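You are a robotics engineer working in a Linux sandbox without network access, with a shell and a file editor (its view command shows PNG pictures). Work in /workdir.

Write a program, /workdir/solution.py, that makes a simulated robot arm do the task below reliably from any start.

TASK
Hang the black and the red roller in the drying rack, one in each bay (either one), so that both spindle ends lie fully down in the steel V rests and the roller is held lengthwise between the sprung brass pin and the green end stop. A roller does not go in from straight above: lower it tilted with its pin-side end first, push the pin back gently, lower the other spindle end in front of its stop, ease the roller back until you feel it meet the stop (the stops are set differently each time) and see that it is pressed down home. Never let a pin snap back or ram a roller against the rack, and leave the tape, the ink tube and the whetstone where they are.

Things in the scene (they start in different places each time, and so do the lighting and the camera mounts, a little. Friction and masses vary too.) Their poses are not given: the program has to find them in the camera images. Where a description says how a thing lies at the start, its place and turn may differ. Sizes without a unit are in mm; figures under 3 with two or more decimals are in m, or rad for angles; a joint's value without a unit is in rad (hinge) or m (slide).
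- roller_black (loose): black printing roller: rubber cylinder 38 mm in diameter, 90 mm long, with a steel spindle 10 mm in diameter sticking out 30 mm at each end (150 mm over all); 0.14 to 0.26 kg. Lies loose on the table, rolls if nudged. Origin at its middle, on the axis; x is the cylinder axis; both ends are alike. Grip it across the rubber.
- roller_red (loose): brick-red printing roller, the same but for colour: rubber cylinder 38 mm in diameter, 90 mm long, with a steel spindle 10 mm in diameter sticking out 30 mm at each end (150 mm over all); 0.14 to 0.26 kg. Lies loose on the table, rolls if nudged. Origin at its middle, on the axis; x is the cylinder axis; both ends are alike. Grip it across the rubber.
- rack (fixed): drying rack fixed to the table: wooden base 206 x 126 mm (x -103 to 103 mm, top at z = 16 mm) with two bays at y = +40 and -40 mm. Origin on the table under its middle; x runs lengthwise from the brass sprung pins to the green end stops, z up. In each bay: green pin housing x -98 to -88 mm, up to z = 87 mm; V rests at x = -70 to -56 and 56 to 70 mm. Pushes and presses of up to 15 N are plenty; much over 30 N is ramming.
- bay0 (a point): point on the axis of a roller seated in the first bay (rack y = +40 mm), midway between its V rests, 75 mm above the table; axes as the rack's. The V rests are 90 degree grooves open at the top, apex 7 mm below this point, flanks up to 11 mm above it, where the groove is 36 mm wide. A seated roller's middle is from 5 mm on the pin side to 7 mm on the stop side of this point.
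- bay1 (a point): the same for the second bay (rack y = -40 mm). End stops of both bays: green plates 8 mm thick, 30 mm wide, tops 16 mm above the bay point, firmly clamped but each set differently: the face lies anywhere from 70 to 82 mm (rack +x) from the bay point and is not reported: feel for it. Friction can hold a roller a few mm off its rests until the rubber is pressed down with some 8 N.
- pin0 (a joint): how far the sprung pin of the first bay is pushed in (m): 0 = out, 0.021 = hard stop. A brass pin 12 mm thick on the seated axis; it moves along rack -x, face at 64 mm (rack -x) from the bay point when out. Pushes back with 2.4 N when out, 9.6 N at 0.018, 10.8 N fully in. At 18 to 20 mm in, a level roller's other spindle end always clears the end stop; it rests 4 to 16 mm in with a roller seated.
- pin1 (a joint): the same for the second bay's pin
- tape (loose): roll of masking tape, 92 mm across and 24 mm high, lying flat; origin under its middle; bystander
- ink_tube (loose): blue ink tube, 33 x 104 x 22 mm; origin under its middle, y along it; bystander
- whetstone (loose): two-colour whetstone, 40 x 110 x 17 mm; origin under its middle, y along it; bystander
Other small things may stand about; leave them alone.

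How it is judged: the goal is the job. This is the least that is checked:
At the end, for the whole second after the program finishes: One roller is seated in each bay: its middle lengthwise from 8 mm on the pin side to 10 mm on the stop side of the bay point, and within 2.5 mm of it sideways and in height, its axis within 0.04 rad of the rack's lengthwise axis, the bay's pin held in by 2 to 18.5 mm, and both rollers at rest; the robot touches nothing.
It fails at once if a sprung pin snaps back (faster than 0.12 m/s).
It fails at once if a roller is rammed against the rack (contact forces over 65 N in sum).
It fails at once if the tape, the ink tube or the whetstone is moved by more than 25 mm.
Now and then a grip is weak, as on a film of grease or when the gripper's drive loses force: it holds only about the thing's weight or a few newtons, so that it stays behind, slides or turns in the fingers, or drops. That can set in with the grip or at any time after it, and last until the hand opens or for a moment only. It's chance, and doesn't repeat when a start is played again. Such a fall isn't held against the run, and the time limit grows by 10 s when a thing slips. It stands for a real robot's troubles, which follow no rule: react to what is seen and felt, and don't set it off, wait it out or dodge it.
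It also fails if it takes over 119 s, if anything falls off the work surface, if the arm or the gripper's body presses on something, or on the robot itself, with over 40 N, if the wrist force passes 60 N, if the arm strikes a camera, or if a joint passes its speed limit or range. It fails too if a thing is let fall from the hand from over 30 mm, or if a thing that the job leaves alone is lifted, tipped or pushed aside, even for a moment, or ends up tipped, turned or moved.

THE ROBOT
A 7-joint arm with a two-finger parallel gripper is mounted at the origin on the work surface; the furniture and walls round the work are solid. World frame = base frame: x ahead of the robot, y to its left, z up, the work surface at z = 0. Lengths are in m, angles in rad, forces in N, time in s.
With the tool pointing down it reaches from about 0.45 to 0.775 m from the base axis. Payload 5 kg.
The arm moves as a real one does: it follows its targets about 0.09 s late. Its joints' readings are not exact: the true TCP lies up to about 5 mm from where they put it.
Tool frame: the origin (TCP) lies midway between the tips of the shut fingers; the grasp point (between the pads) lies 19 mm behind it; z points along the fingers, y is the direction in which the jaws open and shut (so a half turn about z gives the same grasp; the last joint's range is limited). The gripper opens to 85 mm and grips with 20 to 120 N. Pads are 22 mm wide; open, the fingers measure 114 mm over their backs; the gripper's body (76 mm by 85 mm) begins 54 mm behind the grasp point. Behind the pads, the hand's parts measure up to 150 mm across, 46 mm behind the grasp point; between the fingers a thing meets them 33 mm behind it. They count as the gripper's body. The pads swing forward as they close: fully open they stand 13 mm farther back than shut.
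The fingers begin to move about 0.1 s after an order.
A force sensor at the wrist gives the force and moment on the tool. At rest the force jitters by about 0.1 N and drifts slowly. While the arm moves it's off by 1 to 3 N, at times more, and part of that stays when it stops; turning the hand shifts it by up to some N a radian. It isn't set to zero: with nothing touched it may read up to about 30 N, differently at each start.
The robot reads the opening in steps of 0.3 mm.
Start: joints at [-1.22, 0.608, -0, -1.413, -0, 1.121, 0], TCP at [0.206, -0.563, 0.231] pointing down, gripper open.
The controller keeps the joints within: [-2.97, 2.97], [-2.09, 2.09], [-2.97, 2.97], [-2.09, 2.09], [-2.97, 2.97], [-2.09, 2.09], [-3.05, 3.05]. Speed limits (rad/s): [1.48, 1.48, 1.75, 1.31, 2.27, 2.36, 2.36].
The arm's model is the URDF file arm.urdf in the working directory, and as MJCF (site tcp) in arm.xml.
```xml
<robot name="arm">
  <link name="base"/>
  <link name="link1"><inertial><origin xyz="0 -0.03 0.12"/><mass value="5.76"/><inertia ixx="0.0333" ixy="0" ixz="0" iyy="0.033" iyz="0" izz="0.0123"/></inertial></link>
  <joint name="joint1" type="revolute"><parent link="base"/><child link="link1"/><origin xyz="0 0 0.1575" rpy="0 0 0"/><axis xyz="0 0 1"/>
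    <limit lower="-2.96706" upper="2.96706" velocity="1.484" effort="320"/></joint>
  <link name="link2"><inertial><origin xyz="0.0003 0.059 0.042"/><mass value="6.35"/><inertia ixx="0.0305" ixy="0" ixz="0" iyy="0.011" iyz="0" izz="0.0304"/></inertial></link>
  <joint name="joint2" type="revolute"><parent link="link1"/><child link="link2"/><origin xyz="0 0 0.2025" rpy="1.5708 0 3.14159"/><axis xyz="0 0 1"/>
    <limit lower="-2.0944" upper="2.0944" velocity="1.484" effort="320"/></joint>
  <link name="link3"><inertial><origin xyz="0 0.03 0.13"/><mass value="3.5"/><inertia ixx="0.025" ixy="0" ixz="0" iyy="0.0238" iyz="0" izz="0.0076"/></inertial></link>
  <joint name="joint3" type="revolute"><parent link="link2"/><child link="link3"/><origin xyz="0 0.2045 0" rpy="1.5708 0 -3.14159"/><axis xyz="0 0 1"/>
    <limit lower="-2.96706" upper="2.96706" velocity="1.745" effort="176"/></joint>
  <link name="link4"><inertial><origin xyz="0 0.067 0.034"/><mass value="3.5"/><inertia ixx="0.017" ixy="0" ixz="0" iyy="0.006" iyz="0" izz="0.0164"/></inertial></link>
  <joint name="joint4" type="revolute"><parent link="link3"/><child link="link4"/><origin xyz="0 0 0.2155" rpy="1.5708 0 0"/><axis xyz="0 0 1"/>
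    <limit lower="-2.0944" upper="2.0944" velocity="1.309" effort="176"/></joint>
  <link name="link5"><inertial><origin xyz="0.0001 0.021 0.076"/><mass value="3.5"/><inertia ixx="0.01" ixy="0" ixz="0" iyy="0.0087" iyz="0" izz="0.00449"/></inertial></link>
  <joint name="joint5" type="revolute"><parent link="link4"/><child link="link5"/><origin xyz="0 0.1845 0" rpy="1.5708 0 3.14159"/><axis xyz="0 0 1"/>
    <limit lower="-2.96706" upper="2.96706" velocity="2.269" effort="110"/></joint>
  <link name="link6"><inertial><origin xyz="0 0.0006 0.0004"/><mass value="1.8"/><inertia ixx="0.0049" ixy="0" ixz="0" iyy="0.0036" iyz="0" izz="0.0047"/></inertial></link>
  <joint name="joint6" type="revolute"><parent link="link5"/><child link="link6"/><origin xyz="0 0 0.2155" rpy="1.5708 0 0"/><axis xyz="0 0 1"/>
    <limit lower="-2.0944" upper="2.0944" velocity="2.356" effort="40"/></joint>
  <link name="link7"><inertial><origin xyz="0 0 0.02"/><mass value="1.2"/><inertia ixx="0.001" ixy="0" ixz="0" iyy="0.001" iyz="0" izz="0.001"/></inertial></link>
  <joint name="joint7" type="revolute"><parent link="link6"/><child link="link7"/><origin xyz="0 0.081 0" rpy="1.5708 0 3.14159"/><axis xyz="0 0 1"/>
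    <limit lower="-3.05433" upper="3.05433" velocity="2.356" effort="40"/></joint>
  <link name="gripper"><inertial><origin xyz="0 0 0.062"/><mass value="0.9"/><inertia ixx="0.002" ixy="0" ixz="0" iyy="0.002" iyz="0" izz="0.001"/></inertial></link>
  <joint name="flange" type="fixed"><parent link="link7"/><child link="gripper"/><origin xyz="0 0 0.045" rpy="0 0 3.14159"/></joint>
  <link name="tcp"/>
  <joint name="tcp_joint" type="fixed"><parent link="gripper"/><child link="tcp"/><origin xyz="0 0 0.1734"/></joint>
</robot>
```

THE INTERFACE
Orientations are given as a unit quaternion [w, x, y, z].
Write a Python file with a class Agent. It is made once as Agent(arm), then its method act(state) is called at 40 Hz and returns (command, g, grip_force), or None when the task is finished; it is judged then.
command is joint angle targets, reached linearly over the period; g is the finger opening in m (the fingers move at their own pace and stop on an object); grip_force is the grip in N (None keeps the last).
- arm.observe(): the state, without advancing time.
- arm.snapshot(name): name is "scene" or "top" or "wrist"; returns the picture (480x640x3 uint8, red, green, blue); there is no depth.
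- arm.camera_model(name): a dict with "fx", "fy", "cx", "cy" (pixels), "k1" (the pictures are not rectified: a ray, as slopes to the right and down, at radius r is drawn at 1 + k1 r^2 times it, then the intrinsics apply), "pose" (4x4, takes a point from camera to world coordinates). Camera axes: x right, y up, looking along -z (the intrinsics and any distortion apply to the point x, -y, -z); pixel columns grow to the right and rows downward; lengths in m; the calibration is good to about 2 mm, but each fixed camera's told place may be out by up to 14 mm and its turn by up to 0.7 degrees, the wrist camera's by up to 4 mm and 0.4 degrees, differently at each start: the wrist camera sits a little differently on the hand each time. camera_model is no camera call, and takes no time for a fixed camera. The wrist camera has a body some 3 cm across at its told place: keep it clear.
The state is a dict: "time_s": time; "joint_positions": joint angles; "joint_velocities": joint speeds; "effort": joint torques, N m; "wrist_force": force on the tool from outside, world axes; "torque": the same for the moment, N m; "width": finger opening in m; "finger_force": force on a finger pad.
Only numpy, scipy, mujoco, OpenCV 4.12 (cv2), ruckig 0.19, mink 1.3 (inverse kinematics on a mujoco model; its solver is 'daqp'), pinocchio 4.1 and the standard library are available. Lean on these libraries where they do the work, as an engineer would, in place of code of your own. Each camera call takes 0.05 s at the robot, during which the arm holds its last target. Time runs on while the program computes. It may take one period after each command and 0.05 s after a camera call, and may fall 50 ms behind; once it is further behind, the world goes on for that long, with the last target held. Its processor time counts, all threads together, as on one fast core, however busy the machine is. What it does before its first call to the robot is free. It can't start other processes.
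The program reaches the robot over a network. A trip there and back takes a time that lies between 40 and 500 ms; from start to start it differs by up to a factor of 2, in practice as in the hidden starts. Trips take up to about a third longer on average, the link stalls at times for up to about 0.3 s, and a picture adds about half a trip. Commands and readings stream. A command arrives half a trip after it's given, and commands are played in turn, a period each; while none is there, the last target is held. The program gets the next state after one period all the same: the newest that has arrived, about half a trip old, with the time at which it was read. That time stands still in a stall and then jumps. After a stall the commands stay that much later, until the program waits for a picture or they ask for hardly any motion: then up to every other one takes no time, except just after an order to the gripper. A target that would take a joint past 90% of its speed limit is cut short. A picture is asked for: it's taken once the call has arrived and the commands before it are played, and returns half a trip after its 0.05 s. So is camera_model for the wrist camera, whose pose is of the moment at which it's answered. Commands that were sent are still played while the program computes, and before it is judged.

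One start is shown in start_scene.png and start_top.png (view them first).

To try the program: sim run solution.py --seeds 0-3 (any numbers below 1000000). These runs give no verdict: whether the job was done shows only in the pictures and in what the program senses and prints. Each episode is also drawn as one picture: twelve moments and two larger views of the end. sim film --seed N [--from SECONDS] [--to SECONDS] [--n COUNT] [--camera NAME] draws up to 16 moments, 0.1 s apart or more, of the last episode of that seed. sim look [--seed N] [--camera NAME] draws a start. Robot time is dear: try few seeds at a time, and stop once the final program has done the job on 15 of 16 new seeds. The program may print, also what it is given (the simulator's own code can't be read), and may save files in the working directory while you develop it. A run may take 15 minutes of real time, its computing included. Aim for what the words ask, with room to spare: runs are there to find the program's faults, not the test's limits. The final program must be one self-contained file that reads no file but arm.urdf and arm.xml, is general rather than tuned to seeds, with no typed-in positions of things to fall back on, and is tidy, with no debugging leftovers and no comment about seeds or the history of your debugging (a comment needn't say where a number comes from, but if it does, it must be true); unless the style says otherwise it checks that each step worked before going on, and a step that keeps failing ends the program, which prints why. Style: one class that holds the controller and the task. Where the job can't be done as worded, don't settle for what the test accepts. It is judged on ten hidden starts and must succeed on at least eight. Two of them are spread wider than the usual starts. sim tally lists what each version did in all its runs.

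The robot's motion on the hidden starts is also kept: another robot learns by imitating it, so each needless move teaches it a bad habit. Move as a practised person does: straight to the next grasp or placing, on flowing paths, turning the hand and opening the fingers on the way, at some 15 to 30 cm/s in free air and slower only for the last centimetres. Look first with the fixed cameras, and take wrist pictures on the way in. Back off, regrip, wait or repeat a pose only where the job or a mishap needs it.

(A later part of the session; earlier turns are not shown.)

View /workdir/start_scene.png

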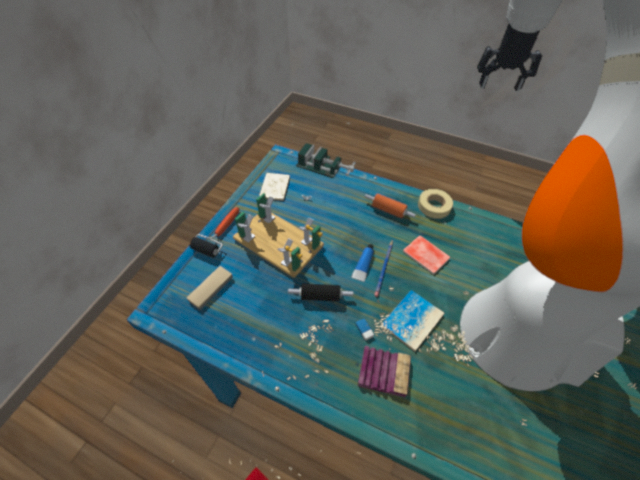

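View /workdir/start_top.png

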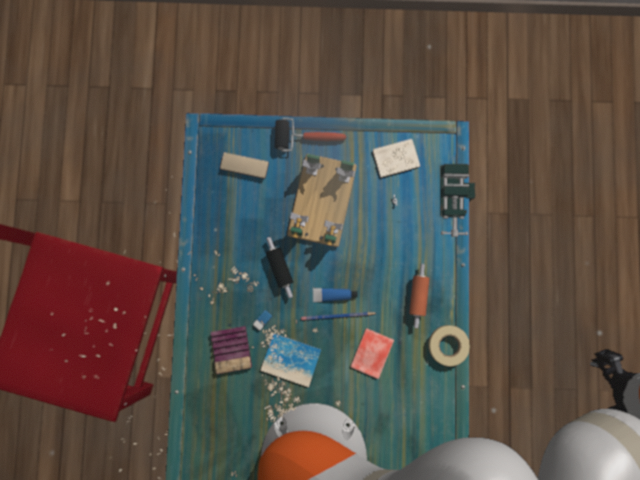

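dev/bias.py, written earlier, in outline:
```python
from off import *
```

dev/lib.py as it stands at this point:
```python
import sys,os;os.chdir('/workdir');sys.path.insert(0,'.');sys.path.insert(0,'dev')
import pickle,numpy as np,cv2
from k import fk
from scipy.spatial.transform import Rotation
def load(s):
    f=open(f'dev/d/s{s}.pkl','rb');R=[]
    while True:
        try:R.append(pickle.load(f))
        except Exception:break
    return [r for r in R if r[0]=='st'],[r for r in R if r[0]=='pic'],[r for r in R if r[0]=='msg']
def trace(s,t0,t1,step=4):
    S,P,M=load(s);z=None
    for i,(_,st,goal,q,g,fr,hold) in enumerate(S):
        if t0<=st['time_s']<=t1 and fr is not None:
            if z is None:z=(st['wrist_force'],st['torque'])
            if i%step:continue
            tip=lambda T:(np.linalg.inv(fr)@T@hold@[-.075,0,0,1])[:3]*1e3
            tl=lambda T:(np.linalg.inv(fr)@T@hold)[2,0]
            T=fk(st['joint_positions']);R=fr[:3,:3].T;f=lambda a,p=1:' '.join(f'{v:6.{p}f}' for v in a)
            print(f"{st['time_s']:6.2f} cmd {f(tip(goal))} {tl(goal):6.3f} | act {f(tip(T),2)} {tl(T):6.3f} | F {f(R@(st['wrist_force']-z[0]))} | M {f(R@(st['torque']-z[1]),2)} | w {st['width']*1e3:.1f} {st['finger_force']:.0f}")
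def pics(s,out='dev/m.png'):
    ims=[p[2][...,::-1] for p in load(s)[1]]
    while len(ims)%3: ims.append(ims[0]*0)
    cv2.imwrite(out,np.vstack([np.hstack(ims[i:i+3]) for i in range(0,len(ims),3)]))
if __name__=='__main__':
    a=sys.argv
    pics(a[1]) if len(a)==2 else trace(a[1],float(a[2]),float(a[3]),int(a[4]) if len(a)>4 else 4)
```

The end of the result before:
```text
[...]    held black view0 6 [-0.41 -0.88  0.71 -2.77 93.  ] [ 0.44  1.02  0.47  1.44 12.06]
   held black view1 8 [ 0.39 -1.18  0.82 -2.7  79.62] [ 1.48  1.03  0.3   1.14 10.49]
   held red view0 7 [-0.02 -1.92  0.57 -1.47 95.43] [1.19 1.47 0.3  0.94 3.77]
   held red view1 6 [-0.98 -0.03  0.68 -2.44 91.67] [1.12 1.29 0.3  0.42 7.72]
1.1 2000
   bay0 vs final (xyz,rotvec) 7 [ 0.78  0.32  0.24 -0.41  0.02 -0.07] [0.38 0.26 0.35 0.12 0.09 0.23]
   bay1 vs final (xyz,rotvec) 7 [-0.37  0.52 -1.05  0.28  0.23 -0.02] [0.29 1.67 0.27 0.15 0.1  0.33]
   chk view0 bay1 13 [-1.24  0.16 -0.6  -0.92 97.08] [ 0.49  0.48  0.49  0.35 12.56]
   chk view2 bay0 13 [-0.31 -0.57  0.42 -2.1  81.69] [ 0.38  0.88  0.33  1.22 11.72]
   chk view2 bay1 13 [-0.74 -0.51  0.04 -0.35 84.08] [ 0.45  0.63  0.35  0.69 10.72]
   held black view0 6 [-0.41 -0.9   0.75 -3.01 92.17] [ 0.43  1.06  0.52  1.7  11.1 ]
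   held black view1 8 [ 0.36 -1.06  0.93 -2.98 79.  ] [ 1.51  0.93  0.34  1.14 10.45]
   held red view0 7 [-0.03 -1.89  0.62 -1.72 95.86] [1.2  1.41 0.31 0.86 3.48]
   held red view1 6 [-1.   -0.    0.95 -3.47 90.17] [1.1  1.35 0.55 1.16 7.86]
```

```bash
cd /workdir; cat > dev/cal3.py <<'E'
from bias import *
TB=[]
for s in range(12):
    S,P,M=load(s)
    for _,t,im,cam,d in P:
        ms=[m[2] for m in M if abs(m[1]-t)<1e-6]
        if any(m.startswith('grasp') for m in ms) or (s<6 and any(m.startswith('roller') for m in ms) and not any(m.startswith('any') for m in ms)):
            c=[m.split()[1] for m in ms if m.startswith('roller')][0]; v=a._view(im,cam); a.rollers=d['rollers']; T=a._locate_roller(v,c,False)
            if T is not None: TB.append((v,c,T))
def split(v,c,T,sp):
    p,n=a._fit_roller(v,c,T,sp,(8,4,2,2)); X,F,N=a._edges(v,a._roller_parts(c),p,2)
    m=((F-a._project(v,a._apply(p,X)))*N).sum(1)*np.linalg.norm(v['pose'][:3,3]-p[:3,3])/v['fx']*1e3; x=abs(X[:,0])*1e3; r=np.hypot(X[:,1],X[:,2])*1e3
    med=lambda k:np.median(m[k]) if k.sum()>1 else np.nan
    return [med((r>15)&(x<43)),med((r>15)&(x>44.3)),med((r<6)&(x>52)&(x<74)),med(x>74.6),(np.linalg.inv(T)@p)[2,0]*100]
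print('outward miss mm: rubber side, rubber end, spindle side, tip, pitch')
for R,r in ((19,5),):
  a._roller_parts=lambda c:[(c,*a._cylinder((-45,45),R,1.)),('steel',*a._cylinder((48,75),r,.5)),('steel',*a._cylinder((-75,-48),r,.5))]
  for c0 in ('black','red'):
    o=[split(v,c,T,[.01,.01,.01,.1,.1,0]) for v,c,T in TB if c==c0]; print('table',c0,len(o),np.nanmean(o,0).round(2),np.nanstd(o,0).round(2))
    o=[split(e['v'],c0,a._fit_roller(e['v'],c0,e['held'][1],[.01,.005,.005,.01,0,0],(16,8,4))[0],[.01,.01,.01,.1,0,0]) for e in D if e['held'] and e['held'][0]==c0]; print('held',c0,len(o),np.nanmean(o,0).round(2),np.nanstd(o,0).round(2))
for R,r in ((19,4.85),(19.15,4.9)): print(R,r); ev(R,r,False)
E
python3 dev/cal3.py
cat > dev/exp.py <<'E'

_B2=Agent
class Agent(_B2):
    def _seat(s,frame):
        ok=yield from s._feel_home(frame)
        P=lambda *a,**k: s._pose(*a,**k)
        c=s._relative(frame,s.goal@s.hold); base=P([c[0,3],0,c[2,3]+.0022])
        at=lambda y=0,z=0,yaw=0,p=0: frame@base@P([0,y,z],yaw,p)@np.linalg.inv(s.hold)
        s._say('EXP')
        yield from s._move((at(),.005,0)); yield from s._wait(.5)
        for sg in (1,-1):
            yield from s._move((at(sg*.005),.0012,0),until=lambda: sg*(s.state['torque']-s._t0)@frame[:3,0]<-1.3)
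            yield from s._move((at(),.005,0)); yield from s._wait(.5)
        s._say('EXP end')
        return (yield from s._feel_home(frame))
    def _locate_stop(s,view,frame):
        s._t0=s.state['torque']; s._say(f't0 {s._t0@frame[:3,:3]}'); return super()._locate_stop(view,frame)
E
cat > dev/runx.sh <<'E'
#!/bin/bash
cd /workdir; cat solution.py dev/tail.py $2 > dev/logged.py; sim run dev/logged.py --seeds $1 | tee dev/last.txt
python3 - <<'P'
import re,os
t=open('/workdir/dev/last.txt').read()
for s,i in re.findall(r'seed (\d+):.*?LOG (\S+)',t,re.S): os.replace(f'/workdir/dev/d/r_{i}.pkl',f'/workdir/dev/d/sx{s}.pkl')
P
E
chmod +x dev/runx.sh; dev/runx.sh 1 dev/exp.py | cut -c1-170
```

```text
outward miss mm: rubber side, rubber end, spindle side, tip, pitch
table black 13 [-0.04 -0.01  0.07  0.08 -0.95] [0.04 0.07 0.05 0.07 1.74]
held black 14 [-0.01 -0.17  0.    0.53  0.  ] [0.02 0.17 0.13 0.36 0.  ]
table red 13 [-0.02 -0.08  0.11  0.12 -1.23] [0.04 0.06 0.05 0.09 0.68]
held red 13 [-0.01 -0.08  0.01  0.61 -0.  ] [0.01 0.04 0.1  0.15 0.  ]
19 4.85
   bay0 vs final (xyz,rotvec) 7 [ 0.77  0.35  0.38 -0.04  0.03 -0.09] [0.38 0.26 0.3  0.15 0.08 0.22]
   bay1 vs final (xyz,rotvec) 7 [-0.37  0.51 -1.27  0.53  0.23 -0.02] [0.3  1.69 0.22 0.13 0.09 0.32]
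   chk view0 bay1 13 [-1.22  0.27 -0.53 -0.85 97.23] [ 0.45  0.48  0.51  0.37 13.04]
   chk view2 bay0 13 [-0.35 -0.49  0.59 -2.46 80.62] [ 0.46  1.1   0.29  1.   11.23]
   chk view2 bay1 13 [-0.76 -0.66  0.01 -0.21 82.54] [ 0.45  0.72  0.41  1.   10.04]
   held black view0 6 [-0.37 -0.91  0.36 -1.05 90.17] [ 0.45  1.35  0.37  1.07 12.21]
   held black view1 8 [ 0.38 -0.98  0.43 -0.68 75.5 ] [ 1.48  1.47  0.38  1.99 11.35]
   held red view0 7 [ 0.03 -2.04  0.3  -0.3  93.57] [1.19 1.39 0.34 0.72 4.1 ]
   held red view1 6 [-0.93 -0.17  0.34 -1.17 86.67] [ 1.17  1.5   0.35  1.14 10.58]
19.15 4.9
   bay0 vs final (xyz,rotvec) 7 [ 0.77  0.35  0.38 -0.04  0.03 -0.09] [0.38 0.26 0.3  0.15 0.08 0.22]
   bay1 vs final (xyz,rotvec) 7 [-0.37  0.51 -1.27  0.53  0.23 -0.02] [0.3  1.69 0.22 0.13 0.09 0.32]
   chk view0 bay1 13 [-1.89 -0.96 -1.22 -2.05 93.77] [ 0.53  0.56  0.62  0.67 11.9 ]
   chk view2 bay0 13 [-0.07 -1.56  0.96 -3.73 78.92] [ 0.5   1.28  0.36  1.24 11.29]
   chk view2 bay1 13 [-0.86 -1.9  -0.04 -0.67 81.62] [0.47 0.9  0.4  1.05 9.96]
   held black view0 6 [-0.21 -1.96  0.35 -1.01 87.33] [ 0.46  1.45  0.41  0.96 11.61]
   held black view1 8 [ 0.58 -1.84  0.08  1.35 74.88] [ 1.6   2.45  0.62  3.61 11.15]
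   held red view0 7 [ 0.32 -3.44  0.03  0.66 92.14] [1.23 1.4  0.18 0.65 1.73]
   held red view1 6 [-0.69 -1.45  0.18 -0.55 82.67] [1.14 1.47 0.37 1.15 8.5 ]
seed 1: ran (47.67 s, 0.49 s of it while the program computed)
  peaks (forces smoothed over 0.04 s; joint_speed as a share of its limit): {'wrist_N': 17.51, 'joint_speed': 0.66}
  printed:
    LOG 219789058_2309
      3.3 s: roller black [ 0.4525 -0.204   0.0181] 81 [ 0.444 -0.184  0.019]
      3.3 s: grasp 0.01 -1.0 [0.01, 0.01, 0.01, 0.01, 0.01, 0.01, 0.01]
      6.7 s: held [ 0.1135  2.9819 -1.8026] [-0.0035 -0.001 ] 83 free [ 0.138   2.9393 -1.6787] [-0.0015 -0.009 ] 82
      6.7 s: rack [566.4432 -19.14    -1.908 ] [-0.0001  0.0069  0.1942] 243 was [566.2661 -14.9425   0.    ] 0.1994
      6.7 s: t0 [-0.0264  0.0633 -0.1177]
      6.7 s: stop 76.2127 17 [(70.0, 0), (73.0, 0), (76.2, 17), (79.0, 0), (83.0, 8)]
     13.5 s: EXP
     18.6 s: EXP end
     21.3 s: the black roller is pressed home in bay 1
     24.1 s: roller red [0.4745 0.2609 0.0182] 88 [0.4725 0.26   0.019 ]
     24.1 s: grasp 0.01 -1.0 [0.01, 0.01, 0.01, 0.01, 0.01, 0.01, 0.01]
     27.9 s: held [-0.8348 -0.2542 -1.7187] [ 0.0056 -0.0012] 86 free [-0.5639 -0.569  -0.8385] [ 0.0114 -0.0194] 92
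     27.9 s: rack [567.7656 -18.7072  -0.6611] [0.0006 0.0065 0.2007] 222 was [566.4432 -19.14    -1.908 ] 0.1942
     27.9 s: check black [ 1.4033 -1.2259  0.0887] [-0.008 -0.015] 66
     27.9 s: t0 [-0.0211  0.0493 -0.1144]
     27.9 s: stop 78.4696 16 [(70.0, 0), (73.0, 0), (78.5, 16), (78.5, 16), (82.0, 0)]
     34.9 s: EXP
     41.3 s: EXP end
     44.5 s: the red roller is pressed home in bay 0
     46.2 s: rack [566.6009 -19.4479  -1.1411] [-0.0017  0.0055  0.197 ] 196 was [567.7656 -18.7072  -0.6611] 0.2007
     46.2 s: check black [ 1.6984 -0.4528  0.1786] [ 0.0008 -0.0008] 69
     46.2 s: check red [ 3.6458  0.2925 -0.2933] [ 0.0061 -0.0124] 86
     46.2 s: both rollers are seated
seed 1 drawn, picture: /workdir/pics/film_16_1.png
1 run
```

```bash
cd /workdir; python3 dev/lib.py x1 6.9 21.3 6 | awk 'NR==1||$1>11' | cut -c1-140; echo; python3 dev/lib.py x1 28 44.6 6 | awk 'NR==1||$1>32.5' | cut -c1-140
```

```text
  6.95 cmd -102.9  -53.8   82.6  0.015 | act -104.88 -56.05  84.46  0.006 | F    0.0    0.1   -0.1 | M   0.01   0.01  -0.00 | w 36.0 70
 11.16 cmd  -74.3   -0.0    1.0 -0.000 | act -75.43   0.05   1.22  0.001 | F    3.6    1.4    7.2 | M   0.33  -0.65   0.29 | w 36.0 71
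 11.30 cmd  -74.2   -0.0    1.0 -0.000 | act -74.16   0.06   1.18  0.001 | F    3.1    1.5    6.6 | M   0.34  -0.62   0.25 | w 36.0 71
 11.46 cmd  -74.0   -0.0    1.0 -0.000 | act -73.92   0.08   1.19  0.001 | F    2.6    1.3    7.4 | M   0.34  -0.48   0.28 | w 36.0 71
 11.61 cmd  -73.9    0.0    1.0 -0.000 | act -73.76   0.07   1.18  0.001 | F    2.6    1.4    7.2 | M   0.35  -0.50   0.28 | w 36.0 71
 11.74 cmd  -73.7    0.0    1.0 -0.000 | act -73.64   0.08   1.18  0.001 | F    3.0    1.2    6.7 | M   0.35  -0.54   0.25 | w 36.0 71
 11.90 cmd  -73.5   -0.0    1.0 -0.000 | act -73.57   0.07   1.19  0.001 | F    1.4    1.4    7.5 | M   0.36  -0.24   0.23 | w 36.0 71
 12.03 cmd  -73.5    0.0    0.9 -0.000 | act -73.55   0.08   1.16  0.000 | F    0.3    1.2    7.5 | M   0.36  -0.00   0.20 | w 36.0 71
 12.20 cmd  -73.5    0.0    0.7 -0.000 | act -73.49   0.10   1.17  0.000 | F   -1.1    1.5    7.0 | M   0.38   0.27   0.19 | w 36.0 71
 12.35 cmd  -73.5    0.1    0.6  0.000 | act -73.48   0.11   1.06 -0.000 | F   -1.9    1.2    8.3 | M   0.37   0.39   0.15 | w 36.0 71
 12.51 cmd  -73.5    0.1    0.5  0.000 | act -73.45   0.12   0.95 -0.000 | F   -2.0    1.4    8.9 | M   0.36   0.34   0.15 | w 36.0 71
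 12.66 cmd  -73.5    0.1    0.4  0.000 | act -73.45   0.12   0.85 -0.000 | F   -2.3    1.4    9.6 | M   0.35   0.37   0.15 | w 36.0 71
 12.81 cmd  -73.5    0.1    0.2  0.000 | act -73.45   0.15   0.69  0.000 | F   -2.4    1.5   10.3 | M   0.34   0.38   0.15 | w 36.0 71
 12.96 cmd  -73.6    0.2    0.1  0.000 | act -73.44   0.17   0.59  0.000 | F   -2.3    1.5   10.4 | M   0.34   0.37   0.15 | w 36.0 71
 13.11 cmd  -73.6    0.2    0.0  0.000 | act -73.44   0.19   0.48  0.000 | F   -2.5    1.5   11.0 | M   0.33   0.38   0.15 | w 36.0 71
 13.24 cmd  -73.6    0.2   -0.1  0.001 | act -73.45   0.18   0.41  0.000 | F   -2.5    1.3   11.6 | M   0.33   0.36   0.14 | w 36.0 71
 13.41 cmd  -73.6    0.2   -0.2  0.001 | act -73.44   0.21   0.33  0.001 | F   -3.1    1.3   13.7 | M   0.32   0.46   0.15 | w 36.0 71
 13.56 cmd  -73.6    0.2   -0.2  0.001 | act -73.46   0.25   0.27  0.001 | F   -3.2    1.6   15.1 | M   0.36   0.51   0.15 | w 36.0 71
 13.69 cmd  -73.6    0.2    0.2  0.001 | act -73.46   0.24   0.21  0.001 | F   -3.5    1.5   16.8 | M   0.36   0.58   0.16 | w 36.0 72
 13.86 cmd  -73.6    0.1    0.9  0.000 | act -73.44   0.25   0.19  0.001 | F   -3.6    1.7   17.1 | M   0.34   0.59   0.16 | w 36.0 72
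 14.01 cmd  -73.6    0.0    1.7  0.000 | act -73.50   0.22   0.32  0.001 | F   -1.5    1.1    8.4 | M   0.27   0.18   0.13 | w 36.0 71
 14.15 cmd  -73.6    0.0    2.0  0.000 | act -73.54   0.21   0.60  0.001 | F    2.7    0.1   -4.9 | M   0.03  -0.63   0.14 | w 36.0 70
 14.31 cmd  -73.6    0.0    2.1 -0.000 | act -73.53   0.06   1.29  0.001 | F    2.6   -0.1   -6.2 | M  -0.02  -0.77   0.02 | w 36.0 71
 14.45 cmd  -73.6    0.0    2.1 -0.000 | act -73.56   0.06   1.76  0.000 | F    2.2    0.4   -6.4 | M   0.02  -0.74  -0.00 | w 36.0 71
 14.60 cmd  -73.6    0.0    2.1 -0.000 | act -73.57   0.09   1.85  0.000 | F    2.5    0.2   -6.8 | M   0.02  -0.77  -0.01 | w 36.0 71
 14.74 cmd  -73.6    0.0    2.1 -0.000 | act -73.56   0.05   1.87  0.000 | F    2.4    0.2   -6.5 | M   0.02  -0.77  -0.01 | w 36.0 71
 14.91 cmd  -73.6    0.1    2.1 -0.000 | act -73.58   0.06   1.85  0.000 | F    2.4    0.2   -6.6 | M   0.02  -0.77  -0.00 | w 36.0 71
 15.06 cmd  -73.6    0.2    2.1 -0.000 | act -73.57   0.05   1.85  0.000 | F    2.6    0.2   -6.7 | M   0.01  -0.76  -0.01 | w 36.0 71
 15.20 cmd  -73.6    0.4    2.1 -0.000 | act -73.56   0.07   1.85  0.000 | F    2.6   -0.1   -6.8 | M  -0.03  -0.79  -0.01 | w 36.0 71
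 15.35 cmd  -73.6    0.6    2.1 -0.000 | act -73.54   0.16   1.85  0.000 | F    2.8   -0.9   -6.2 | M  -0.18  -0.81   0.01 | w 36.0 71
 15.50 cmd  -73.6    0.8    2.1 -0.000 | act -73.52   0.22   1.88  0.000 | F    2.8   -2.5   -6.3 | M  -0.52  -0.83   0.06 | w 36.0 71
 15.66 cmd  -73.6    0.9    2.1 -0.000 | act -73.49   0.34   1.91  0.001 | F    2.3   -3.7   -4.8 | M  -0.77  -0.74  -0.01 | w 36.0 71
 15.81 cmd  -73.6    1.1    2.1 -0.000 | act -73.49   0.35   1.95  0.001 | F    2.2   -4.7   -4.7 | M  -0.97  -0.71   0.05 | w 36.0 71
 15.95 cmd  -73.6    1.3    2.1 -0.000 | act -73.50   0.47   1.97  0.001 | F    1.6   -5.4   -3.2 | M  -1.08  -0.65   0.05 | w 36.0 71
 16.10 cmd  -73.6    1.5    2.1 -0.000 | act -73.50   0.58   1.99  0.001 | F    1.3   -6.0   -2.4 | M  -1.17  -0.59   0.03 | w 36.0 71
 16.26 cmd  -73.6    1.3    2.1 -0.000 | act -73.50   0.76   2.02  0.001 | F    1.2   -6.8   -1.7 | M  -1.33  -0.55   0.03 | w 36.0 71
 16.41 cmd  -73.6    0.7    2.1 -0.000 | act -73.50   0.90   2.03  0.001 | F    0.9   -7.3   -1.4 | M  -1.48  -0.49   0.05 | w 36.0 71
 16.56 cmd  -73.6    0.1    2.1 -0.000 | act -73.51   0.88   2.04  0.001 | F    0.9   -6.7   -1.6 | M  -1.35  -0.48   0.07 | w 36.0 71
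 16.71 cmd  -73.6    0.0    2.1 -0.000 | act -73.52   0.64   2.05  0.000 | F    0.2   -1.2    0.1 | M  -0.23  -0.37   0.07 | w 36.0 71
 16.86 cmd  -73.6    0.0    2.1 -0.000 | act -73.54   0.48   2.03  0.000 | F    0.2    4.1    1.2 | M   0.86  -0.34   0.02 | w 36.0 71
 16.98 cmd  -73.6    0.0    2.1 -0.000 | act -73.50   0.43   2.04  0.000 | F   -0.0    5.5    1.7 | M   1.15  -0.32   0.02 | w 36.0 71
 17.14 cmd  -73.6    0.0    2.1 -0.000 | act -73.55   0.41   2.05  0.000 | F   -0.1    5.5    1.8 | M   1.16  -0.32   0.02 | w 36.0 71
 17.31 cmd  -73.6   -0.0    2.1 -0.000 | act -73.54   0.43   2.03  0.000 | F   -0.0    5.7    1.7 | M   1.16  -0.31   0.01 | w 36.0 71
 17.45 cmd  -73.6   -0.1    2.1 -0.000 | act -73.54   0.43   2.03  0.000 | F   -0.1    5.7    1.9 | M   1.16  -0.31   0.02 | w 36.0 71
 17.61 cmd  -73.6   -0.3    2.1 -0.000 | act -73.53   0.42   2.04  0.000 | F   -0.2    5.7    1.8 | M   1.17  -0.31   0.02 | w 36.0 71
 17.75 cmd  -73.6   -0.5    2.1 -0.000 | act -73.56   0.37   2.02 -0.000 | F    0.1    6.5    1.8 | M   1.34  -0.33   0.00 | w 36.0 71
 17.91 cmd  -73.6   -0.3    2.1 -0.000 | act -73.53   0.28   2.03  0.000 | F    0.4    7.4    1.1 | M   1.50  -0.35  -0.07 | w 36.0 71
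 18.06 cmd  -73.6   -0.0    2.1 -0.000 | act -73.55   0.18   1.99 -0.000 | F    0.6    7.6    0.8 | M   1.52  -0.40  -0.05 | w 36.0 71
 18.21 cmd  -73.6    0.0    2.1 -0.000 | act -73.50   0.24   2.01  0.000 | F    0.6    7.0    0.5 | M   1.42  -0.43  -0.09 | w 36.0 71
 18.33 cmd  -73.6    0.0    2.1 -0.000 | act -73.49   0.31   1.99  0.000 | F    1.3    4.6   -0.3 | M   0.96  -0.52  -0.08 | w 36.0 71
 18.50 cmd  -73.6    0.0    2.1 -0.000 | act -73.49   0.33   2.00  0.000 | F    1.1    4.2   -0.3 | M   0.87  -0.54  -0.05 | w 36.0 71
 18.64 cmd  -73.6    0.0    2.1 -0.000 | act -73.49   0.33   2.00  0.000 | F    1.2    4.2   -0.3 | M   0.87  -0.55  -0.06 | w 36.0 71
 18.80 cmd  -73.5    0.0    1.9  0.000 | act -73.49   0.33   1.99  0.000 | F    1.1    4.2   -0.4 | M   0.87  -0.54  -0.05 | w 36.0 71
 18.96 cmd  -73.5    0.1    1.7  0.000 | act -73.50   0.32   1.99  0.000 | F    1.2    4.2   -0.3 | M   0.87  -0.52  -0.06 | w 36.0 71
 19.10 cmd  -73.5    0.2    1.4  0.000 | act -73.48   0.35   1.95  0.000 | F   -0.2    4.2    2.4 | M   0.86  -0.24  -0.05 | w 36.0 71
 19.26 cmd  -73.5    0.2    1.3  0.000 | act -73.44   0.34   1.86  0.000 | F   -2.1    3.7    8.5 | M   0.83   0.11  -0.03 | w 36.0 72
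 19.41 cmd  -73.5    0.3    1.1 -0.000 | act -73.43   0.32   1.66  0.000 | F   -2.2    2.6    9.2 | M   0.60   0.22  -0.03 | w 36.0 72
 19.52 cmd  -73.6    0.3    1.0 -0.000 | act -73.42   0.33   1.53  0.000 | F   -2.5    1.7    9.6 | M   0.45   0.22  -0.03 | w 36.0 72
 19.70 cmd  -73.6    0.3    0.9 -0.000 | act -73.45   0.30   1.35  0.000 | F   -2.6    0.9    9.5 | M   0.26   0.21  -0.02 | w 36.0 72
 19.86 cmd  -73.6    0.3    0.8 -0.000 | act -73.42   0.29   1.25  0.000 | F   -2.3    0.5    9.8 | M   0.20   0.20  -0.01 | w 36.0 72
 19.99 cmd  -73.6    0.3    0.7 -0.000 | act -73.46   0.31   1.15  0.000 | F   -2.2    0.3    9.6 | M   0.15   0.16  -0.03 | w 36.0 72
 20.16 cmd  -73.6    0.3    0.6 -0.000 | act -73.45   0.30   1.03  0.000 | F   -2.1    0.4   10.1 | M   0.13   0.14  -0.03 | w 36.0 72
 20.31 cmd  -73.6    0.3    0.5 -0.000 | act -73.42   0.29   0.92  0.000 | F   -1.8    0.1    9.2 | M   0.11   0.12  -0.05 | w 36.0 72
 20.46 cmd  -73.7    0.3    0.3 -0.000 | act -73.42   0.31   0.81  0.000 | F   -1.4    0.0    9.0 | M   0.09   0.09  -0.04 | w 36.0 72
 20.61 cmd  -73.7    0.3    0.2 -0.000 | act -73.45   0.31   0.70  0.000 | F   -1.4   -0.2    9.4 | M   0.08   0.05  -0.03 | w 36.0 72
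 20.73 cmd  -73.7    0.3    0.1 -0.001 | act -73.46   0.29   0.61  0.000 | F   -1.5   -0.3    9.9 | M   0.08   0.05  -0.02 | w 36.0 72
 20.91 cmd  -73.7    0.3    0.0 -0.001 | act -73.45   0.28   0.49  0.000 | F   -1.7   -0.4   10.3 | M   0.07   0.06  -0.00 | w 36.0 72
 21.06 cmd  -73.7    0.3   -0.1 -0.001 | act -73.45   0.28   0.40 -0.000 | F   -2.0   -0.0   12.0 | M   0.11   0.14  -0.01 | w 36.0 72
 21.19 cmd  -73.7    0.3   -0.2 -0.001 | act -73.45   0.28   0.36 -0.000 | F   -2.5    0.3   14.0 | M   0.16   0.25  -0.03 | w 36.0 72

 28.04 cmd -106.3   59.9   81.9 -0.001 | act -106.52  60.21  82.06 -0.002 | F    0.1    0.0   -0.1 | M  -0.00  -0.00   0.00 | w 36.0 70
 32.53 cmd  -71.9   -0.0    0.9  0.000 | act -72.03  -0.08   1.08  0.000 | F   -0.1   -1.0    4.2 | M  -0.16   0.15  -0.01 | w 36.0 70
 32.70 cmd  -71.9   -0.0    0.7  0.000 | act -72.01  -0.05   1.06 -0.000 | F   -1.5   -1.0    4.8 | M  -0.16   0.41  -0.01 | w 36.0 70
 32.85 cmd  -71.9   -0.0    0.6  0.000 | act -71.97  -0.07   0.99 -0.000 | F   -1.9   -0.9    4.8 | M  -0.13   0.47  -0.01 | w 36.0 70
 32.98 cmd  -71.9   -0.0    0.4  0.000 | act -71.94  -0.05   0.85 -0.000 | F   -1.9   -0.9    5.3 | M  -0.12   0.45  -0.02 | w 36.0 70
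 33.13 cmd  -71.9   -0.0    0.2  0.000 | act -71.95  -0.07   0.73 -0.000 | F   -2.1   -1.0    5.5 | M  -0.12   0.46  -0.03 | w 36.0 70
 33.29 cmd  -71.9   -0.0    0.1  0.000 | act -71.95  -0.08   0.54 -0.000 | F   -2.1   -0.8    6.1 | M  -0.09   0.45  -0.02 | w 36.0 70
 33.45 cmd  -71.9   -0.0   -0.1  0.000 | act -71.96  -0.08   0.39  0.000 | F   -2.1   -0.8    6.4 | M  -0.10   0.44  -0.04 | w 36.0 70
 33.60 cmd  -72.0   -0.0   -0.2  0.001 | act -71.95  -0.09   0.25  0.000 | F   -2.5   -0.7    6.7 | M  -0.09   0.44  -0.03 | w 36.0 70
 33.73 cmd  -72.0   -0.0   -0.4  0.001 | act -71.95  -0.07   0.13  0.000 | F   -2.6   -0.8    7.0 | M  -0.10   0.42  -0.03 | w 36.0 71
 33.90 cmd  -72.0   -0.0   -0.5  0.001 | act -71.96  -0.08  -0.05  0.000 | F   -2.5   -0.8    7.4 | M  -0.10   0.41  -0.03 | w 36.0 71
 34.05 cmd  -72.0   -0.1   -0.7  0.001 | act -71.97  -0.10  -0.19  0.001 | F   -2.4   -0.9    7.7 | M  -0.08   0.38  -0.03 | w 36.0 71
 34.20 cmd  -72.0   -0.1   -0.8  0.001 | act -71.98  -0.10  -0.31  0.001 | F   -2.9   -0.7    9.6 | M  -0.05   0.46  -0.02 | w 36.0 71
 34.35 cmd  -72.1   -0.1   -0.9  0.002 | act -71.96  -0.10  -0.39  0.001 | F   -3.0   -0.7   11.4 | M  -0.01   0.53  -0.00 | w 36.0 71
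 34.50 cmd  -72.1   -0.1   -1.0  0.002 | act -71.97  -0.11  -0.52  0.001 | F   -2.9   -0.4   12.0 | M   0.01   0.55  -0.00 | w 36.0 71
 34.64 cmd  -72.1   -0.1   -1.1  0.002 | act -71.96  -0.09  -0.62  0.002 | F   -2.9   -0.3   11.9 | M   0.03   0.54  -0.01 | w 36.0 71
 34.77 cmd  -72.1   -0.1   -1.2  0.002 | act -71.98  -0.09  -0.70  0.002 | F   -3.0   -0.3   13.0 | M   0.04   0.54  -0.02 | w 36.0 71
 34.95 cmd  -72.1   -0.1   -1.2  0.002 | act -71.97  -0.08  -0.76  0.002 | F   -3.2   -0.3   14.7 | M   0.06   0.61  -0.02 | w 36.0 71
 35.10 cmd  -72.1   -0.1   -0.9  0.002 | act -71.97  -0.11  -0.82  0.002 | F   -3.4   -0.0   15.8 | M   0.08   0.64  -0.02 | w 36.0 71
 35.25 cmd  -72.1   -0.0   -0.2  0.001 | act -71.96  -0.09  -0.83  0.002 | F   -3.5    0.0   16.5 | M   0.09   0.66  -0.01 | w 36.0 71
 35.39 cmd  -72.1   -0.0    0.6  0.000 | act -72.00  -0.07  -0.75  0.002 | F   -1.9   -0.1    9.7 | M   0.04   0.37  -0.03 | w 36.0 71
 35.53 cmd  -72.1   -0.0    1.1  0.000 | act -72.04  -0.02  -0.51  0.002 | F    1.7   -0.9   -3.5 | M  -0.07  -0.38  -0.02 | w 36.0 70
 35.70 cmd  -72.1   -0.0    1.2  0.000 | act -72.09  -0.03   0.19  0.001 | F    2.2   -0.9   -4.7 | M  -0.05  -0.59  -0.00 | w 36.0 70
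 35.85 cmd  -72.1   -0.0    1.2  0.000 | act -72.07   0.02   0.80  0.000 | F    2.1   -0.3   -5.6 | M  -0.07  -0.62   0.01 | w 36.0 71
 35.99 cmd  -72.1   -0.0    1.2  0.000 | act -72.08   0.02   0.98  0.000 | F    2.1   -0.6   -5.4 | M  -0.07  -0.62  -0.02 | w 36.0 71
 36.14 cmd  -72.1   -0.0    1.2  0.000 | act -72.08  -0.01   1.00  0.000 | F    2.1   -0.5   -5.5 | M  -0.07  -0.63  -0.02 | w 36.0 71
 36.30 cmd  -72.1    0.0    1.2  0.000 | act -72.08   0.01   1.00  0.000 | F    2.0   -0.5   -5.5 | M  -0.07  -0.64  -0.02 | w 36.0 71
 36.43 cmd  -72.1    0.2    1.2  0.000 | act -72.07  -0.01   0.99  0.000 | F    2.1   -0.6   -5.6 | M  -0.07  -0.64  -0.02 | w 36.0 71
 36.60 cmd  -72.1    0.4    1.2  0.000 | act -72.10  -0.00   0.99  0.000 | F    2.1   -0.9   -5.4 | M  -0.12  -0.63  -0.03 | w 36.0 71
 36.75 cmd  -72.1    0.5    1.2  0.000 | act -72.05   0.06   1.02  0.000 | F    2.0   -2.2   -5.0 | M  -0.39  -0.61   0.02 | w 36.0 71
 36.89 cmd  -72.1    0.7    1.2  0.000 | act -72.06   0.10   1.02  0.000 | F    1.7   -3.5   -4.4 | M  -0.64  -0.59   0.04 | w 36.0 71
 37.05 cmd  -72.1    0.9    1.2  0.000 | act -72.03   0.22   1.05  0.000 | F    1.5   -4.5   -2.7 | M  -0.82  -0.53  -0.00 | w 36.0 71
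 37.20 cmd  -72.1    1.1    1.2  0.000 | act -72.04   0.32   1.06  0.000 | F    1.6   -5.2   -2.0 | M  -0.94  -0.48   0.01 | w 36.0 71
 37.33 cmd  -72.1    1.3    1.2  0.000 | act -72.04   0.47   1.10  0.000 | F    1.2   -5.5   -1.3 | M  -1.08  -0.42   0.01 | w 36.0 71
 37.50 cmd  -72.1    1.4    1.2  0.000 | act -72.01   0.66   1.12  0.000 | F    1.3   -6.0   -0.8 | M  -1.17  -0.39   0.05 | w 36.0 71
 37.65 cmd  -72.1    1.6    1.2  0.000 | act -72.01   0.82   1.13  0.000 | F    1.3   -5.7   -0.6 | M  -1.09  -0.37   0.04 | w 36.0 71
 37.80 cmd  -72.1    1.8    1.2  0.000 | act -72.02   0.98   1.12  0.000 | F    1.3   -5.5   -0.4 | M  -1.06  -0.37   0.04 | w 36.0 71
 37.95 cmd  -72.1    2.0    1.2  0.000 | act -72.02   1.15   1.13  0.000 | F    1.1   -6.0   -0.4 | M  -1.21  -0.35   0.06 | w 36.0 71
 38.10 cmd  -72.1    2.2    1.2  0.000 | act -72.02   1.33   1.14  0.000 | F    1.2   -5.5   -0.3 | M  -1.08  -0.36   0.05 | w 36.0 71
 38.24 cmd  -72.1    2.3    1.2  0.000 | act -72.02   1.49   1.12  0.000 | F    1.5   -5.8   -0.3 | M  -1.10  -0.36   0.02 | w 36.0 71
 38.40 cmd  -72.1    2.5    1.2  0.000 | act -72.00   1.68   1.14  0.000 | F    1.5   -6.4   -0.4 | M  -1.23  -0.34   0.07 | w 36.0 71
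 38.55 cmd  -72.1    2.7    1.2  0.000 | act -72.01   1.85   1.14  0.000 | F    1.6   -6.2   -0.6 | M  -1.21  -0.35   0.08 | w 36.0 71
 38.70 cmd  -72.1    2.9    1.2  0.000 | act -72.00   2.05   1.14  0.000 | F    1.6   -6.0   -0.2 | M  -1.12  -0.35   0.04 | w 36.0 71
 38.84 cmd  -72.1    3.1    1.2  0.000 | act -71.99   2.23   1.14  0.000 | F    1.5   -6.2   -0.3 | M  -1.20  -0.35   0.06 | w 36.0 71
 38.98 cmd  -72.1    3.2    1.2  0.000 | act -72.00   2.39   1.15  0.000 | F    1.6   -6.1   -0.3 | M  -1.12  -0.35   0.07 | w 36.0 71
 39.15 cmd  -72.1    3.4    1.2  0.000 | act -72.00   2.60   1.14  0.000 | F    1.6   -6.0   -0.1 | M  -1.17  -0.34   0.08 | w 36.0 71
 39.30 cmd  -72.1    3.6    1.2  0.000 | act -72.03   2.74   1.13  0.000 | F    1.5   -6.7   -0.0 | M  -1.33  -0.35   0.09 | w 36.0 71
 39.45 cmd  -72.1    3.3    1.2  0.000 | act -72.01   2.83   1.15  0.001 | F    1.5   -7.7   -0.4 | M  -1.53  -0.34   0.16 | w 36.0 71
 39.58 cmd  -72.1    2.7    1.2  0.000 | act -72.03   2.95   1.13  0.000 | F    1.6   -8.8   -0.4 | M  -1.73  -0.35   0.20 | w 36.0 71
 39.75 cmd  -72.1    1.9    1.2  0.000 | act -72.01   2.86   1.15  0.000 | F    1.4   -7.4   -0.1 | M  -1.46  -0.31   0.21 | w 36.0 71
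 39.85 cmd  -72.1    1.2    1.2  0.000 | act -72.05   2.72   1.15  0.000 | F    1.0   -3.3    0.5 | M  -0.63  -0.24   0.11 | w 36.0 71
 40.05 cmd  -72.1    0.4    1.2  0.000 | act -72.05   2.44   1.15  0.000 | F    1.1    4.3    0.8 | M   0.99  -0.27   0.05 | w 36.0 71
 40.20 cmd  -72.1    0.0    1.2  0.000 | act -72.04   2.24   1.13  0.000 | F    1.2    6.1    0.4 | M   1.26  -0.28  -0.05 | w 36.0 71
 40.35 cmd  -72.1   -0.0    1.2  0.000 | act -72.05   1.56   1.12  0.000 | F    1.0    5.9    0.1 | M   1.29  -0.30  -0.05 | w 36.0 71
 40.48 cmd  -72.1   -0.0    1.2  0.000 | act -72.03   0.93   1.12  0.000 | F    1.1    6.1   -0.1 | M   1.29  -0.29  -0.04 | w 36.0 71
 40.64 cmd  -72.1   -0.0    1.2  0.000 | act -72.06   0.49   1.11  0.000 | F    1.4    6.5   -0.1 | M   1.38  -0.29  -0.08 | w 36.0 71
 40.80 cmd  -72.1   -0.0    1.2  0.000 | act -72.06   0.50   1.10  0.000 | F    1.3    6.5    0.0 | M   1.37  -0.29  -0.10 | w 36.0 71
 40.94 cmd  -72.1   -0.0    1.2  0.000 | act -72.05   0.49   1.10  0.000 | F    1.3    6.5    0.1 | M   1.37  -0.29  -0.10 | w 36.0 71
 41.09 cmd  -72.1   -0.0    1.2  0.000 | act -72.07   0.50   1.09  0.000 | F    1.5    6.6   -0.1 | M   1.37  -0.29  -0.09 | w 36.0 71
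 41.25 cmd  -72.1   -0.0    1.2  0.000 | act -72.06   0.50   1.11  0.000 | F    1.4    6.5    0.1 | M   1.37  -0.28  -0.10 | w 36.0 71
 41.40 cmd  -72.1   -0.0    1.2  0.000 | act -72.06   0.48   1.11  0.000 | F    1.3    6.5    0.0 | M   1.37  -0.29  -0.09 | w 36.0 71
 41.55 cmd  -72.0    0.1    0.9 -0.000 | act -72.08   0.48   1.10  0.000 | F    1.3    6.5    0.1 | M   1.38  -0.29  -0.08 | w 36.0 71
 41.70 cmd  -72.0    0.2    0.7 -0.000 | act -72.06   0.47   1.10 -0.000 | F    0.7    6.3    0.6 | M   1.33  -0.16  -0.05 | w 36.0 71
 41.85 cmd  -72.0    0.3    0.5 -0.000 | act -71.98   0.52   1.03  0.000 | F   -0.3    5.2    4.2 | M   1.11   0.02   0.01 | w 36.0 71
 42.00 cmd  -72.0    0.4    0.3 -0.000 | act -71.97   0.47   0.86  0.000 | F   -1.1    4.0    7.0 | M   0.83   0.18   0.06 | w 36.0 72
 42.15 cmd  -72.0    0.4    0.2 -0.000 | act -71.98   0.46   0.67 -0.000 | F   -1.6    2.6    8.0 | M   0.57   0.25   0.13 | w 36.0 72
 42.27 cmd  -72.0    0.4    0.1  0.000 | act -71.96   0.46   0.55  0.000 | F   -1.8    1.8    8.3 | M   0.42   0.27   0.10 | w 36.0 72
 42.45 cmd  -72.1    0.5   -0.1  0.000 | act -71.95   0.48   0.39  0.000 | F   -1.9    1.1    8.6 | M   0.28   0.26   0.07 | w 36.0 72
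 42.59 cmd  -72.1    0.5   -0.2  0.000 | act -71.96   0.47   0.27  0.000 | F   -1.8    0.8    8.2 | M   0.17   0.25   0.03 | w 36.0 72
 42.74 cmd  -72.1    0.5   -0.3  0.000 | act -71.97   0.45   0.14  0.000 | F   -1.7    0.4    8.2 | M   0.11   0.24  -0.00 | w 36.0 72
 42.89 cmd  -72.1    0.5   -0.5  0.000 | act -71.97   0.46   0.02  0.000 | F   -1.9    0.1    8.3 | M   0.06   0.21  -0.02 | w 36.0 72
 43.05 cmd  -72.1    0.5   -0.6  0.000 | act -71.95   0.46  -0.12  0.000 | F   -1.8   -0.3    8.6 | M   0.04   0.20  -0.02 | w 36.0 72
 43.20 cmd  -72.1    0.5   -0.7  0.000 | act -71.96   0.45  -0.24  0.001 | F   -1.5   -0.0    8.2 | M   0.01   0.19  -0.02 | w 36.0 72
 43.35 cmd  -72.1    0.5   -0.9  0.001 | act -71.96   0.46  -0.39  0.001 | F   -1.6   -0.2    8.5 | M   0.01   0.17  -0.02 | w 36.0 72
 43.49 cmd  -72.1    0.5   -1.0  0.001 | act -71.98   0.43  -0.48  0.001 | F   -1.3   -0.2    8.3 | M   0.01   0.18  -0.03 | w 36.0 72
 43.65 cmd  -72.1    0.5   -1.1  0.001 | act -71.96   0.44  -0.64  0.001 | F   -1.1   -0.3    8.9 | M   0.00   0.18  -0.02 | w 36.0 72
 43.79 cmd  -72.1    0.5   -1.2  0.001 | act -71.97   0.46  -0.77  0.001 | F   -0.9   -0.3    8.5 | M   0.01   0.18  -0.03 | w 36.0 72
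 43.93 cmd  -72.2    0.5   -1.3  0.001 | act -71.98   0.45  -0.87  0.001 | F   -1.1   -0.5    9.0 | M   0.00   0.20  -0.02 | w 36.0 72
 44.10 cmd  -72.2    0.5   -1.5  0.001 | act -71.97   0.43  -1.00  0.001 | F   -1.2   -0.5   10.1 | M   0.02   0.23  -0.03 | w 36.0 72
 44.25 cmd  -72.2    0.5   -1.6  0.001 | act -71.97   0.45  -1.06  0.001 | F   -1.3   -0.3   10.8 | M   0.02   0.26  -0.03 | w 36.0 72
 44.40 cmd  -72.2    0.5   -1.6  0.001 | act -71.95   0.43  -1.15  0.001 | F   -2.0   -0.1   13.4 | M   0.05   0.41  -0.03 | w 36.0 72
 44.53 cmd  -72.2    0.5   -1.7  0.001 | act -71.98   0.44  -1.22  0.001 | F   -2.4    0.0   15.2 | M   0.08   0.52  -0.03 | w 36.0 72
```

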